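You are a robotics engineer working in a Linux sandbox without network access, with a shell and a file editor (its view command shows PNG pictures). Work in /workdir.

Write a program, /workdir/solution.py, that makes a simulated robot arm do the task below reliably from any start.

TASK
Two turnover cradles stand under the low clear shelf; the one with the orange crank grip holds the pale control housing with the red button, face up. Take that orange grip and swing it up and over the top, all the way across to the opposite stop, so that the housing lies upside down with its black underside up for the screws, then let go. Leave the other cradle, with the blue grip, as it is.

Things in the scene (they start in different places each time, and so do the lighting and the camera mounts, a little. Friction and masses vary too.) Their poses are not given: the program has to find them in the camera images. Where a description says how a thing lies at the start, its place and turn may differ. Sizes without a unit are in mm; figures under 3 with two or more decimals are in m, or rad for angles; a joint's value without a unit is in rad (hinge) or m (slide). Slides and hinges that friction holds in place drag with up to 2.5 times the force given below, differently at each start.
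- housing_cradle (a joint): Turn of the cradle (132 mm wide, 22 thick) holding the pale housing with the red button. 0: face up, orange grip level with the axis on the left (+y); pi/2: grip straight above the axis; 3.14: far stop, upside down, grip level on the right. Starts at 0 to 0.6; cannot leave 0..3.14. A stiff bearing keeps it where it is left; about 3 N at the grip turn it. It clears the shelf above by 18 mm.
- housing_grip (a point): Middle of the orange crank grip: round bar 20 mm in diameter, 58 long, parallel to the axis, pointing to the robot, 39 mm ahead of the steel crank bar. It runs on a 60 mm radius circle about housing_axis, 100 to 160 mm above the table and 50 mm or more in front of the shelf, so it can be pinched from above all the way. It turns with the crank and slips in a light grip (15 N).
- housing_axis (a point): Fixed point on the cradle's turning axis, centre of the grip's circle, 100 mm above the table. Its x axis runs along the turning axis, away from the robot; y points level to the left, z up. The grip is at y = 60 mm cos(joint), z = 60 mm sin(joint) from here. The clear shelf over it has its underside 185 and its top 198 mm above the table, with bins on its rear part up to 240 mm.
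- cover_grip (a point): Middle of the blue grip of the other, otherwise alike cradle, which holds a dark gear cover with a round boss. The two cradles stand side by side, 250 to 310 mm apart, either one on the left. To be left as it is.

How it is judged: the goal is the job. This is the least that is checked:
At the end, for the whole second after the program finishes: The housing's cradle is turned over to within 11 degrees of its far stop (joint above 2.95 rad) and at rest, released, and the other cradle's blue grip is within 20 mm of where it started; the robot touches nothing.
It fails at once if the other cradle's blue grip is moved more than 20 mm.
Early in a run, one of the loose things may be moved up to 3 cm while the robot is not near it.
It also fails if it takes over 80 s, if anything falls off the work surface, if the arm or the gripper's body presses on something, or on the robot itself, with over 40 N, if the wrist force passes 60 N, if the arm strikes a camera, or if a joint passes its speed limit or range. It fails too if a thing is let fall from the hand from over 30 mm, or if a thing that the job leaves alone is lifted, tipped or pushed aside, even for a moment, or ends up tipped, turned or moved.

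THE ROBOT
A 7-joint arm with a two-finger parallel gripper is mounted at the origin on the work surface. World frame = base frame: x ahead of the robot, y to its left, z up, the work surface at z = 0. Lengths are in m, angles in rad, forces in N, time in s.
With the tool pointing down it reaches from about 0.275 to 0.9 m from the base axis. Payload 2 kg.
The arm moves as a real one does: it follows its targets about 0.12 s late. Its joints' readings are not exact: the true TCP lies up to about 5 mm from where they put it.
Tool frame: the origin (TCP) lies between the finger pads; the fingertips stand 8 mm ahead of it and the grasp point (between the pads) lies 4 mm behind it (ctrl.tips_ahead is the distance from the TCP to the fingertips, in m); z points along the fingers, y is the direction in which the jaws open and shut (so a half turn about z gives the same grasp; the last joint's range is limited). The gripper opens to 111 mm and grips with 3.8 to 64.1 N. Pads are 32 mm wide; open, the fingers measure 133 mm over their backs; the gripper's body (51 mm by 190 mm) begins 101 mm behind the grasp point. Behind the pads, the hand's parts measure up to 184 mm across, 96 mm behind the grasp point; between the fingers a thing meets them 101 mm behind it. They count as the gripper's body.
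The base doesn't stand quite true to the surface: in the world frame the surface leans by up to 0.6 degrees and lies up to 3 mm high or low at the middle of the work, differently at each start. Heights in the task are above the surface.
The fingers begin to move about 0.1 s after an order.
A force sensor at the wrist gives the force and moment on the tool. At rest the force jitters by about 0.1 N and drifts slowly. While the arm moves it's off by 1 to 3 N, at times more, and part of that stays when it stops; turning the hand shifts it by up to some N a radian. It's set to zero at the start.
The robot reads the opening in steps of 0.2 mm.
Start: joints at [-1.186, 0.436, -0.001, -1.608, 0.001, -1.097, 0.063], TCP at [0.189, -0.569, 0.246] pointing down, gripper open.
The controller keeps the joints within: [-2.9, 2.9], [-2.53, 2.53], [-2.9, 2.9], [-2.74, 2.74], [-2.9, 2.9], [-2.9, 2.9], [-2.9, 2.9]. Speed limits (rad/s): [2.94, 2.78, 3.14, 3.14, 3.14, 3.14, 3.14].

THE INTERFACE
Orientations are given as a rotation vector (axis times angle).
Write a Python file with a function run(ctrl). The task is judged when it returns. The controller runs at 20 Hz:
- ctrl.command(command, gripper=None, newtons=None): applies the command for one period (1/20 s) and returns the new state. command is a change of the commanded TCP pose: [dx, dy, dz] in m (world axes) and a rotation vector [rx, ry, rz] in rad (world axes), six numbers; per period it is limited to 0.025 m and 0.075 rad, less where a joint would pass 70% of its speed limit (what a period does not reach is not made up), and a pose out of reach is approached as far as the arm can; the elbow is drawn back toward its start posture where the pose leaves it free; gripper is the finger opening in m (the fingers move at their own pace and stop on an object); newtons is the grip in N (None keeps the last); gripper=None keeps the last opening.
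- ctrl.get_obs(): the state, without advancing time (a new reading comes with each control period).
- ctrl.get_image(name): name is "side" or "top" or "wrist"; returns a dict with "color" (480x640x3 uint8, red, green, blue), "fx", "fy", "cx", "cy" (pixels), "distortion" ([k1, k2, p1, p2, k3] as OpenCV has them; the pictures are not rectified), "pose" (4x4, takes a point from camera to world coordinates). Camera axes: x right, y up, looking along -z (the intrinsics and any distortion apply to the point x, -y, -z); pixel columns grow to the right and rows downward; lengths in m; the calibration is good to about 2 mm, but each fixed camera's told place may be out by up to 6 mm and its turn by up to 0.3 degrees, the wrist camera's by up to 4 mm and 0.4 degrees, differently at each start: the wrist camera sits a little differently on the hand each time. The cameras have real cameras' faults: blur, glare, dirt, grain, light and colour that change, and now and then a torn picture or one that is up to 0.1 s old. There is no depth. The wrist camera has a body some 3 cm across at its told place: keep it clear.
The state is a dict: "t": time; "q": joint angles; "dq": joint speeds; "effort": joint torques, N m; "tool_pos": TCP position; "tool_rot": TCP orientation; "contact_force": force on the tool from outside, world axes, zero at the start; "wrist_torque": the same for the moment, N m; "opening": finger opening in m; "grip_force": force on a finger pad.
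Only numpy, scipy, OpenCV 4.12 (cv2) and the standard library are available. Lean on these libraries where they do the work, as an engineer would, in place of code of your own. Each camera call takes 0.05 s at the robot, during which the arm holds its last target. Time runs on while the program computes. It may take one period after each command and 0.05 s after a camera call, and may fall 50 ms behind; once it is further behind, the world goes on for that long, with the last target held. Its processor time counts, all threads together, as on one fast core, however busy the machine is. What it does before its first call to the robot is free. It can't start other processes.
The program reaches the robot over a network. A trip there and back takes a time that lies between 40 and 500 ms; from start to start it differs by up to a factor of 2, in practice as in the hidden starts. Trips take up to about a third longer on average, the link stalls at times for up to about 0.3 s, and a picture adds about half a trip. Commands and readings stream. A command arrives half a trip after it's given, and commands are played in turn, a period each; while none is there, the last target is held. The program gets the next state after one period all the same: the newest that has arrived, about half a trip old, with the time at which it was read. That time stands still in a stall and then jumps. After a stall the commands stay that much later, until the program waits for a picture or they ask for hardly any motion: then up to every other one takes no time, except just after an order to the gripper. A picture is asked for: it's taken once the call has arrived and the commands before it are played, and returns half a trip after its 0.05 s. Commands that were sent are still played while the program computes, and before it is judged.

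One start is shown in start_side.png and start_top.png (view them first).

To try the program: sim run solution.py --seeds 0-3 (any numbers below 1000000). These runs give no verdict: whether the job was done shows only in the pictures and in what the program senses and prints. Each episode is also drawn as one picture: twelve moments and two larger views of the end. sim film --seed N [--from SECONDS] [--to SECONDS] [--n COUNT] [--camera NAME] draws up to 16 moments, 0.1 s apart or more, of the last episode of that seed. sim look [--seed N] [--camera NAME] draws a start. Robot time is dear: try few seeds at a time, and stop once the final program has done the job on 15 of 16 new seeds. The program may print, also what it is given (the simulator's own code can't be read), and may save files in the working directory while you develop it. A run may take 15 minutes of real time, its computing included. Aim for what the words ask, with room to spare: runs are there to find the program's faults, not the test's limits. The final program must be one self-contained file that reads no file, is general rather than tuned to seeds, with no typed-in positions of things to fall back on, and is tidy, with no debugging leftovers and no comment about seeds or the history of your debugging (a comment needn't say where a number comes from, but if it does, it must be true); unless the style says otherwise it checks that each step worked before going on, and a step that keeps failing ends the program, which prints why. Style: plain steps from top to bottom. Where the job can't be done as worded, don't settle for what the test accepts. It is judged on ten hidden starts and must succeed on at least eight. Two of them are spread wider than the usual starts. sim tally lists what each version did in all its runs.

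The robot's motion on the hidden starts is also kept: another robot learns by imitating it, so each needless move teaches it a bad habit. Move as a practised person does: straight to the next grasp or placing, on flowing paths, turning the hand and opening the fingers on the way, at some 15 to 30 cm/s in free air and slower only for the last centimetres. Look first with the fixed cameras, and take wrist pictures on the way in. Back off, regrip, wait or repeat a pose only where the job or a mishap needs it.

View /workdir/start_side.png

View /workdir/start_top.png

```bash
cd /workdir; ls -la; sim --help; sim run --help; sim look --help; sim film --help; nproc
```

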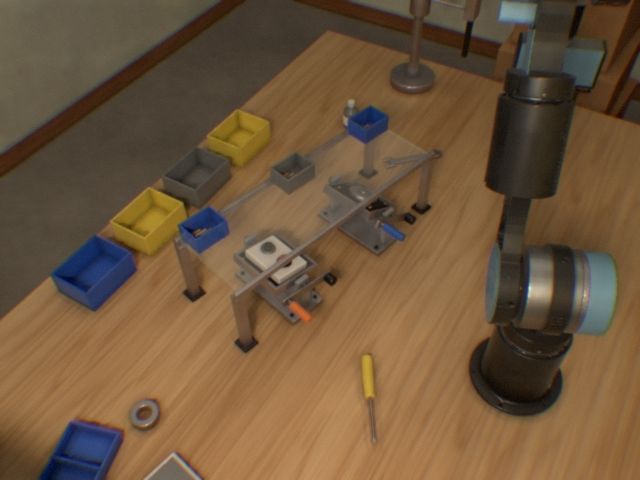

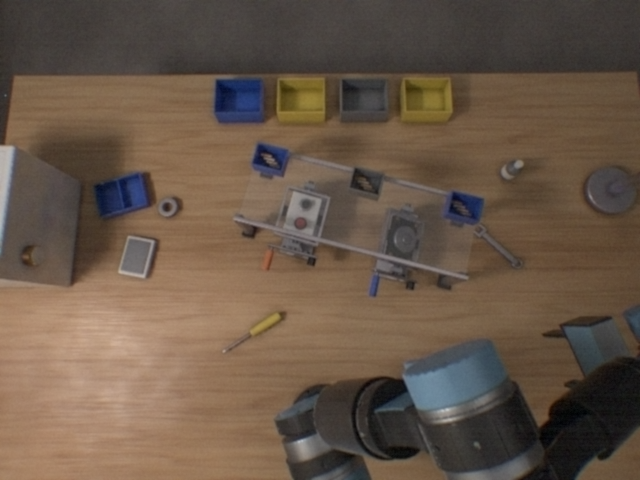

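```text
total 720
drwxr-xr-x  3 agent agent   4096 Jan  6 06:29 .
drwxr-xr-x 23 root  root    4096 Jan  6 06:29 ..
drwxr-xr-x  2 agent agent   4096 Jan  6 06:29 pics
-rw-r--r--  1 agent agent 392377 Jan  1  1970 start_side.png
-rw-r--r--  1 agent agent 331036 Jan  1  1970 start_top.png
usage: sim [-h] {run,look,film,tally} ...

positional arguments:
  {run,look,film,tally}

options:
  -h, --help            show this help message and exit
usage: sim run [-h] [--seeds SEEDS] [--film] program

positional arguments:
  program

options:
  -h, --help     show this help message and exit
  --seeds SEEDS
  --film
usage: sim look [-h] [--seed SEED] [--camera CAMERA]

options:
  -h, --help       show this help message and exit
  --seed SEED
  --camera CAMERA
usage: sim film [-h] [--seed SEED] [--from START] [--to STOP] [--n N]
                [--camera CAMERA]

options:
  -h, --help       show this help message and exit
  --seed SEED
  --from START
  --to STOP
  --n N
  --camera CAMERA
4
```

```bash
cd /workdir; for s in 0 1 2 3 4 5 6 7; do sim look --seed $s; done; sim look --seed 0 --camera wrist; ls pics; sim tally; python3 -c "import cv2,scipy;print(cv2.__version__,scipy.__version__)"
```

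```text
picture: /workdir/pics/look_1.png
picture: /workdir/pics/look_2.png
picture: /workdir/pics/look_3.png
picture: /workdir/pics/look_4.png
picture: /workdir/pics/look_5.png
picture: /workdir/pics/look_6.png
picture: /workdir/pics/look_7.png
picture: /workdir/pics/look_8.png
picture: /workdir/pics/look_9.png
look_1.png
look_2.png
look_3.png
look_4.png
look_5.png
look_6.png
look_7.png
look_8.png
look_9.png
no runs yet
4.12.0 1.16.1
```

```bash
cd /workdir; python3 -c "
import cv2,numpy as np
im=[cv2.imread(f'pics/look_{i}.png') for i in range(1,10)]
print([i.shape for i in im])
"
```

View /workdir/pics/look_1.png

View /workdir/pics/look_9.png

```text
[(480, 640, 3), (480, 640, 3), (480, 640, 3), (480, 640, 3), (480, 640, 3), (480, 640, 3), (480, 640, 3), (480, 640, 3), (480, 640, 3)]
```

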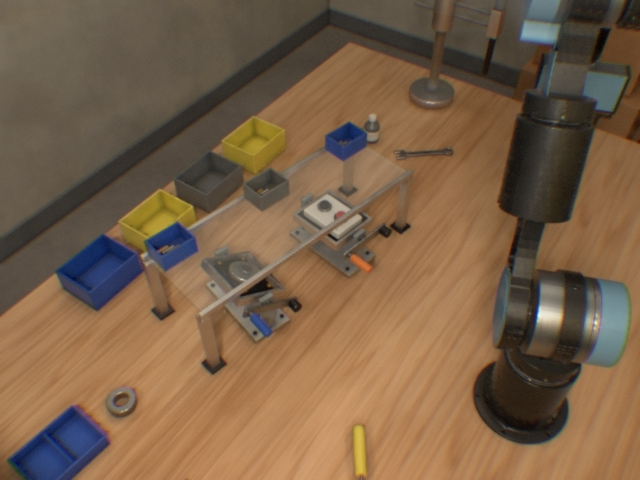

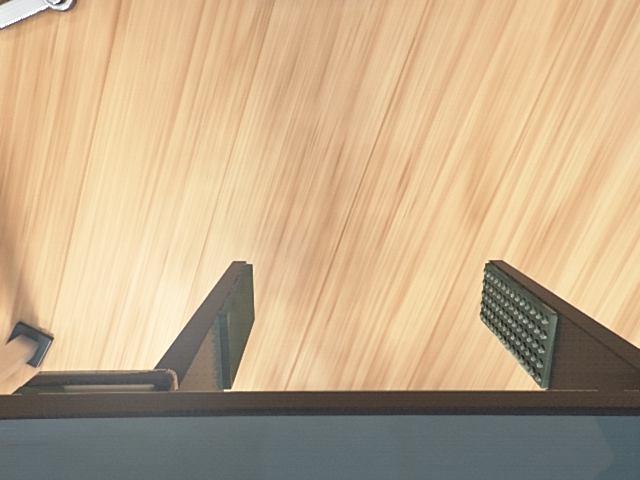

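```bash
cd /workdir; mkdir -p data; cat > cap.py <<'E'
import pickle,time,numpy as np,os
def run(ctrl):
    d={'obs':ctrl.get_obs()}
    for n in ('top','side','wrist'):
        d[n]=ctrl.get_image(n)
    k=len([f for f in os.listdir('data') if f.startswith('cap')])
    pickle.dump(d,open(f'data/cap_{time.time_ns()}_{os.getpid()}.pkl','wb'))
    np.set_printoptions(precision=4,suppress=True)
    print(d['obs'], ctrl.tips_ahead, ctrl.get_obs()['t'])
    for n in ('top','side','wrist'): print(n,{k:v for k,v in d[n].items() if k!='color'})
E
sim run cap.py --seeds 0-1; ls data; sim tally
```

```bash
cd /workdir; for s in 0 1 2 3 4 5 6 7; do sim look --seed $s --camera top; done;  python3 -c "
import cv2,numpy as np
im=[cv2.imread(f'pics/look_{i}.png') for i in range(1,9)]
cv2.imwrite('m1.png',np.vstack([np.hstack(im[0:3]),np.hstack(im[3:6]),np.hstack(im[6:8]+im[:1])]))
im=[cv2.imread(f'pics/look_{i}.png') for i in range(10,18)]
cv2.imwrite('m2.png',np.vstack([np.hstack(im[0:3]),np.hstack(im[3:6]),np.hstack(im[6:8]+im[:1])]))
"; ls pics
```

```text
seed 0: ran (3.62 s)
  peaks (forces smoothed over 0.04 s; joint_speed as a share of its limit): {'wrist_N': 0.02, 'joint_speed': 0.0}
  printed:
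    {'t': 0.0, 'q': array([-1.1856,  0.437 , -0.0011, -1.609 ,  0.0007, -1.0971,  0.063 ]), 'dq': array([-0.0027, -0.0012, -0.0025, -0.    ,  0.001 ,  0.0036,  0.0004]), 'effort': array([ -0.1291, -38.9459,  -2.0551,  13.9248,  -0.7024,   0.0036,
             0.0092]), 'tool_pos': array([ 0.1891, -0.5689,  0.2458]), 'tool_rot': array([-2.547 ,  1.8375,  0.0019]), 'contact_force': array([0., 0., 0.]), 'wrist_torque': array([-0.0017, -0.0011, -0.0026]), 'grip_force': 0.0, 'opening': 0.111241} 0.008 2.1
    top {'fx': 422.91999999999996, 'fy': 422.91999999999996, 'cx': 319.5, 'cy': 239.5, 'distortion': array([-0.05,  0.06,  0.  ,  0.  ,  0.  ]), 'pose': array([[-0.0073,  0.9836, -0.1799,  0.2888],
           [-1.    , -0.0079, -0.0024, -0.0055],
           [-0.0038,  0.1799,  0.9837,  1.2784],
           [ 0.    ,  0.    ,  0.    ,  1.    ]])}
    side {'fx': 609.3333333333333, 'fy': 609.3333333333333, 'cx': 327.23333333333335, 'cy': 253.1, 'distortion': array([-0.0038,  0.    ,  0.    ,  0.    ,  0.    ]), 'pose': array([[-0.8303,  0.4238, -0.362 , -0.0021],
           [-0.5573, -0.6198,  0.5525,  0.7559],
           [ 0.0098,  0.6604,  0.7508,  1.179 ],
           [ 0.    ,  0.    ,  0.    ,  1.    ]])}
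    wrist {'fx': 422.9333333333333, 'fy': 422.9333333333333, 'cx': 319.09999999999997, 'cy': 233.36666666666667, 'distortion': array([0.0232, 0.    , 0.    , 0.    , 0.    ]), 'pose': array([[-0.9488,  0.3065,  0.076 ,  0.2342],
           [-0.3158, -0.9221, -0.2237, -0.6319],
           [ 0.0015, -0.2362,  0.9717,  0.4349],
           [ 0.    ,  0.    ,  0.    ,  1.    ]])}
seed 1: ran (2.92 s)
  peaks (forces smoothed over 0.04 s; joint_speed as a share of its limit): {'wrist_N': 0.02, 'joint_speed': 0.0}
  printed:
    {'t': 0.0, 'q': array([-1.1856,  0.437 , -0.0011, -1.6082,  0.0007, -1.0971,  0.063 ]), 'dq': array([-0.0025,  0.    ,  0.0032,  0.0027,  0.0015,  0.0023,  0.0011]), 'effort': array([  0.2844, -39.0588,  -1.9001,  15.2559,  -0.6657,   0.0052,
             0.009 ]), 'tool_pos': array([ 0.1893, -0.5693,  0.246 ]), 'tool_rot': array([-2.5473,  1.8378,  0.0008]), 'contact_force': array([0., 0., 0.]), 'wrist_torque': array([ 0.0026, -0.0059,  0.0017]), 'grip_force': 0.0, 'opening': 0.111241} 0.008 1.4333
    top {'fx': 422.91999999999996, 'fy': 422.91999999999996, 'cx': 319.5, 'cy': 239.5, 'distortion': array([-0.05,  0.06,  0.  ,  0.  ,  0.  ]), 'pose': array([[-0.0199,  0.9834, -0.1802,  0.2818],
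           [-0.9998, -0.0202, -0.0002,  0.0129],
           [-0.0038,  0.1802,  0.9836,  1.2985],
           [ 0.    ,  0.    ,  0.    ,  1.    ]])}
    side {'fx': 609.3333333333333, 'fy': 609.3333333333333, 'cx': 327.23333333333335, 'cy': 253.1, 'distortion': array([-0.0038,  0.    ,  0.    ,  0.    ,  0.    ]), 'pose': array([[-0.849 ,  0.3944, -0.3515,  0.0071],
           [-0.5283, -0.6422,  0.5554,  0.7774],
           [-0.0067,  0.6573,  0.7536,  1.1899],
           [ 0.    ,  0.    ,  0.    ,  1.    ]])}
    wrist {'fx': 422.9333333333333, 'fy': 422.9333333333333, 'cx': 319.09999999999997, 'cy': 233.36666666666667, 'distortion': array([0.0232, 0.    , 0.    , 0.    , 0.    ]), 'pose': array([[-0.9488,  0.3066,  0.0757,  0.2343],
           [-0.3158, -0.9223, -0.2229, -0.6321],
           [ 0.0015, -0.2354,  0.9719,  0.4352],
           [ 0.    ,  0.    ,  0.    ,  1.    ]])}
2 run
cap_1799217069987001220_1299.pkl
cap_1799217070867275662_1298.pkl
version 1, cap.py: 2 runs, on seeds 0-1; peak wrist force 0 N, highest fall 0 mm, largest shift of a thing to be left alone 0 mm
The program as it stands hasn't run.
```

```text
picture: /workdir/pics/look_10.png
picture: /workdir/pics/look_11.png
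picture: /workdir/pics/look_12.png
picture: /workdir/pics/look_13.png
picture: /workdir/pics/look_14.png
picture: /workdir/pics/look_15.png
picture: /workdir/pics/look_16.png
picture: /workdir/pics/look_17.png
look_1.png
look_10.png
look_11.png
look_12.png
look_13.png
look_14.png
look_15.png
look_16.png
look_17.png
look_2.png
look_3.png
look_4.png
look_5.png
look_6.png
look_7.png
look_8.png
look_9.png
```

View /workdir/m1.png

View /workdir/m2.png

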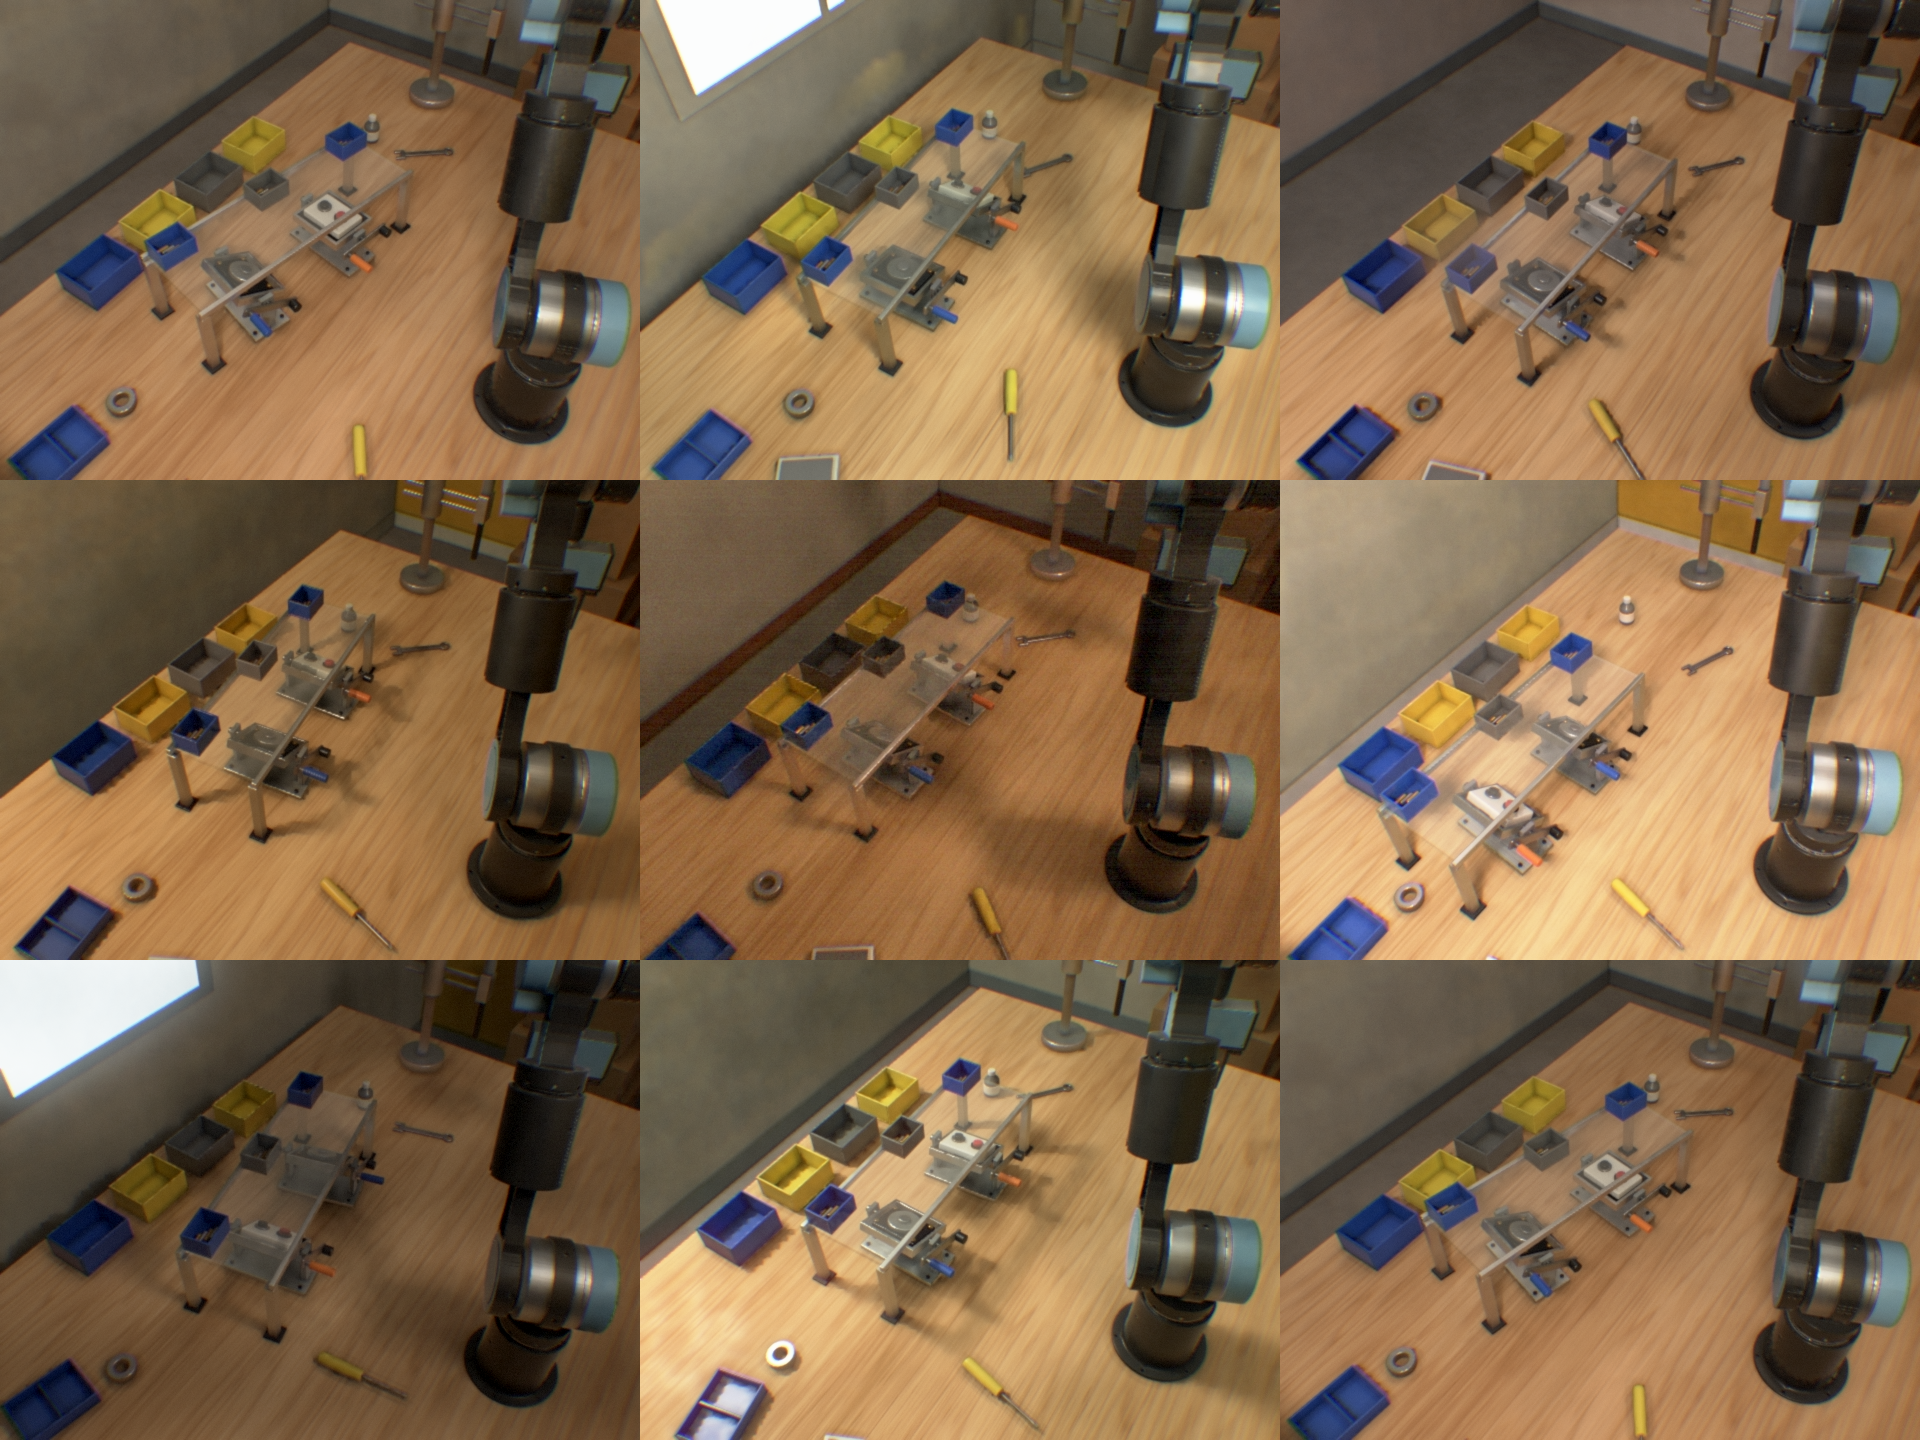

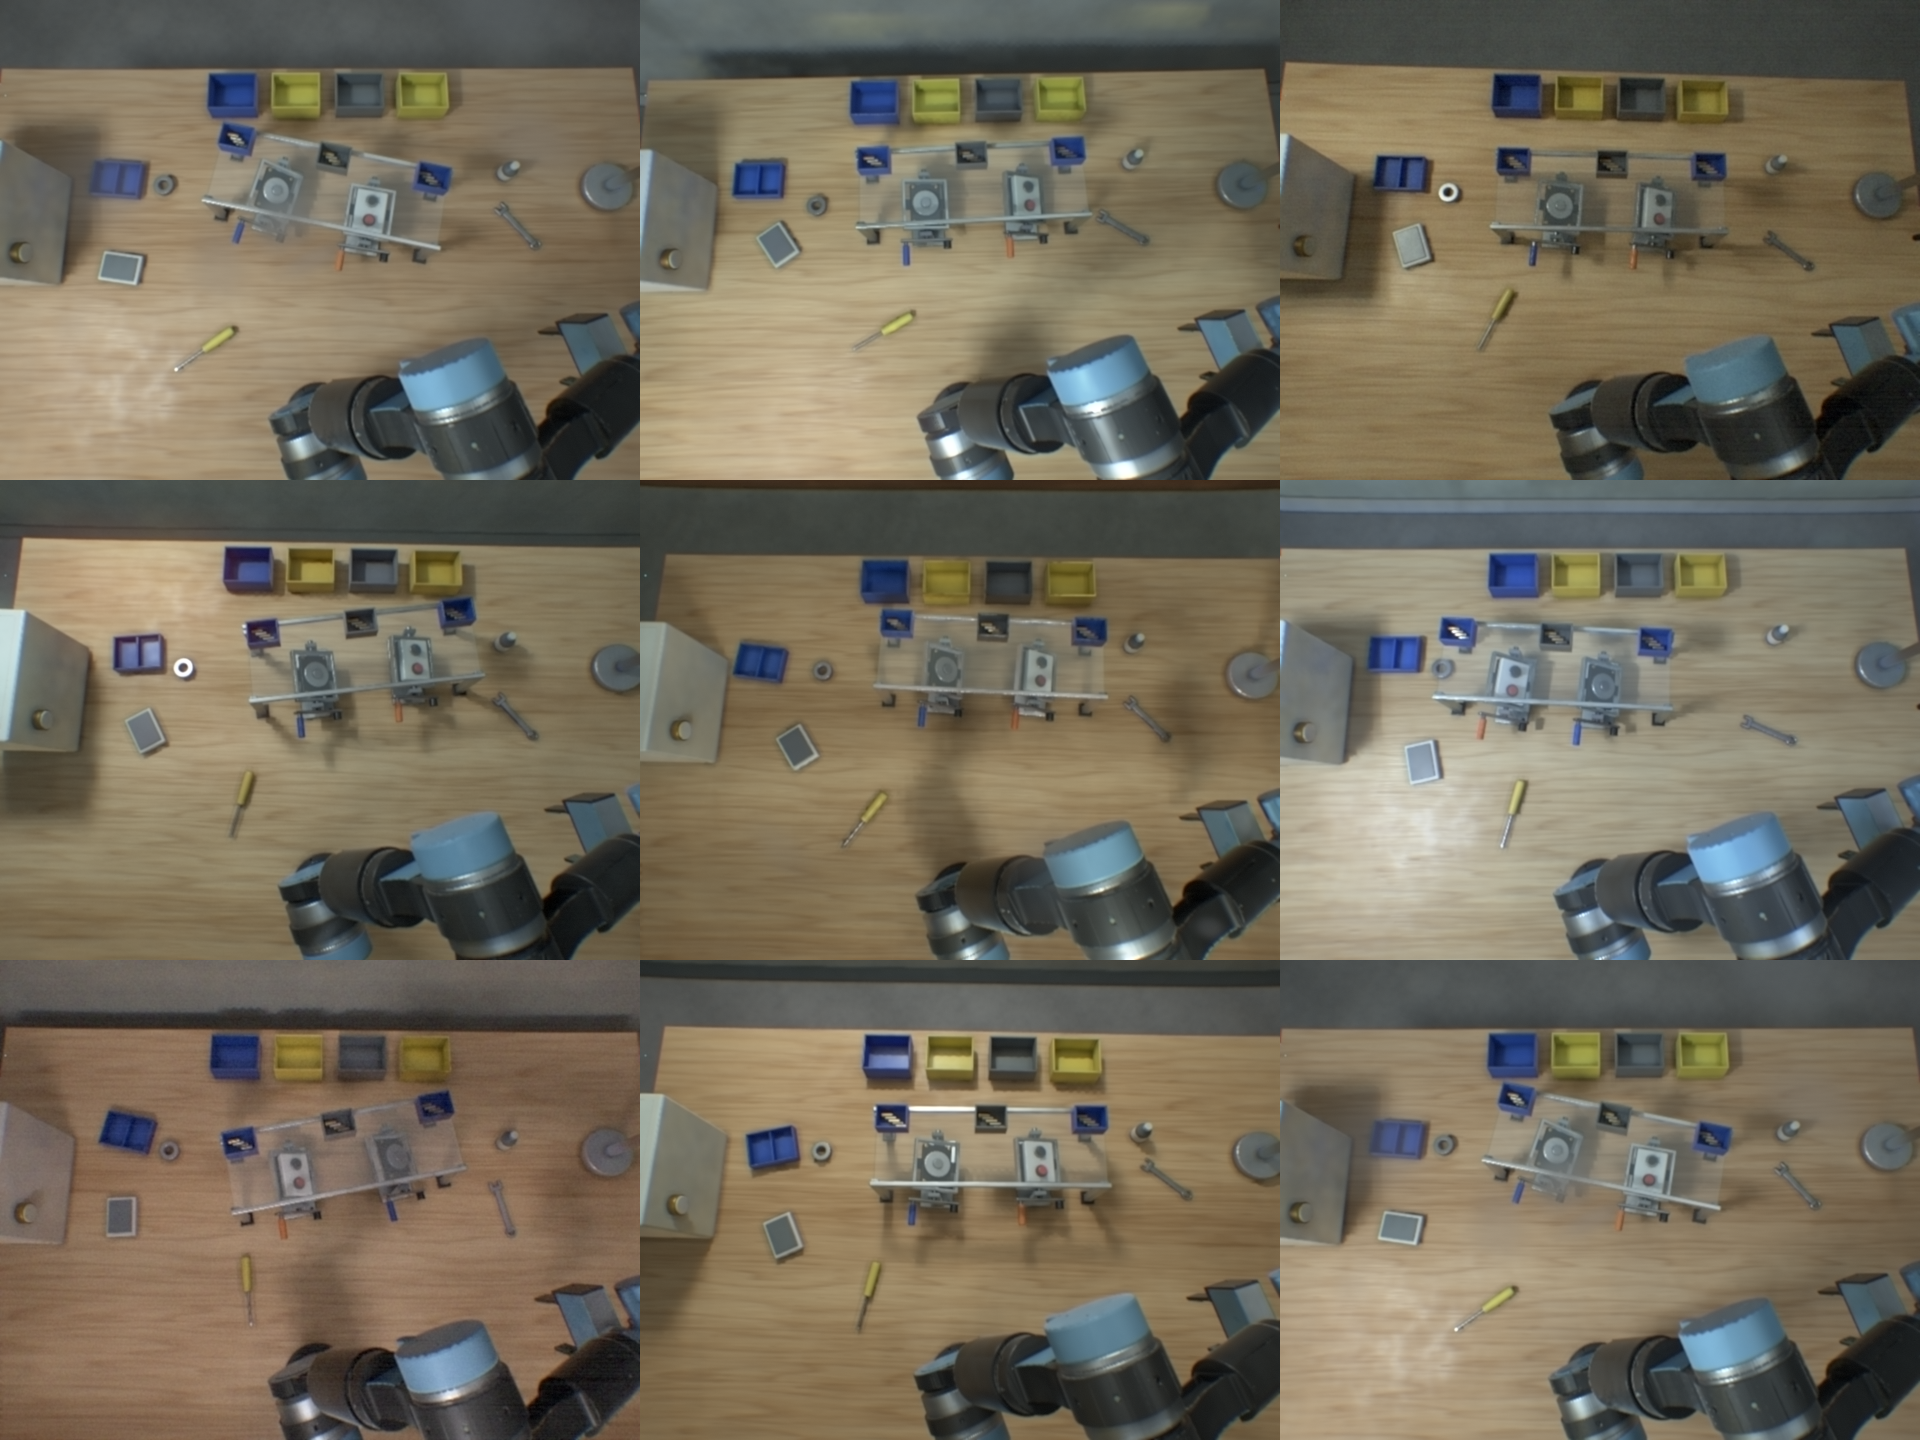

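```bash
cd /workdir; python3 -c "
import cv2,numpy as np
s=[(362,263),(368,224),(368,248),(358,215),(330,210),(248,375),(320,308),(368,220)]
t=[(339,260),(370,247),(353,259),(398,231),(376,238),(201,248),(283,268),(381,254)]
rows=[]
def crop(i,c):
    im=cv2.imread(f'pics/look_{i}.png'); x,y=c
    return cv2.resize(im[y-60:y+30,x-50:x+46],None,fx=5,fy=5,interpolation=cv2.INTER_CUBIC)
a=[crop(i+1,s[i]) for i in range(8)];b=[crop(i+10,t[i]) for i in range(8)]
cv2.imwrite('m1.png',np.vstack([np.hstack(a[:4]),np.hstack(b[:4]),np.hstack(a[4:]),np.hstack(b[4:])]))
for i in range(8):
  for k,c in((i+1,s[i]),(i+10,t[i])):
    im=cv2.imread(f'pics/look_{k}.png'); x,y=c
    print(k,im[y-1:y+2,x-1:x+2].mean((0,1))[::-1].round(),np.median(im[y+15:y+30,x-10:x+10],axis=(0,1))[::-1])
"
```

View /workdir/m1.png

```text
1 [202. 110.  56.] [155. 112.  74.]
10 [161. 118.  86.] [148. 131. 105.]
2 [202. 111.  60.] [175. 138.  89.]
11 [158. 113.  80.] [164. 154. 124.]
3 [192. 109.  66.] [148. 110.  75.]
12 [143. 104.  72.] [134. 120.  88.]
4 [173.  96.  55.] [151. 108.  63.]
13 [142. 101.  72.] [128. 116.  89.]
5 [80. 56. 36.] [71. 56. 43.]
14 [131.  87.  59.] [138. 119.  87.]
6 [251. 146.  82.] [230. 184. 127.]
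15 [175. 130. 109.] [190. 185. 165.]
7 [132.  67.  30.] [117.  86.  57.]
16 [150.  94.  65.] [152. 124. 100.]
8 [160.  93.  51.] [121.  91.  54.]
17 [127.  86.  56.] [135. 114.  82.]
```

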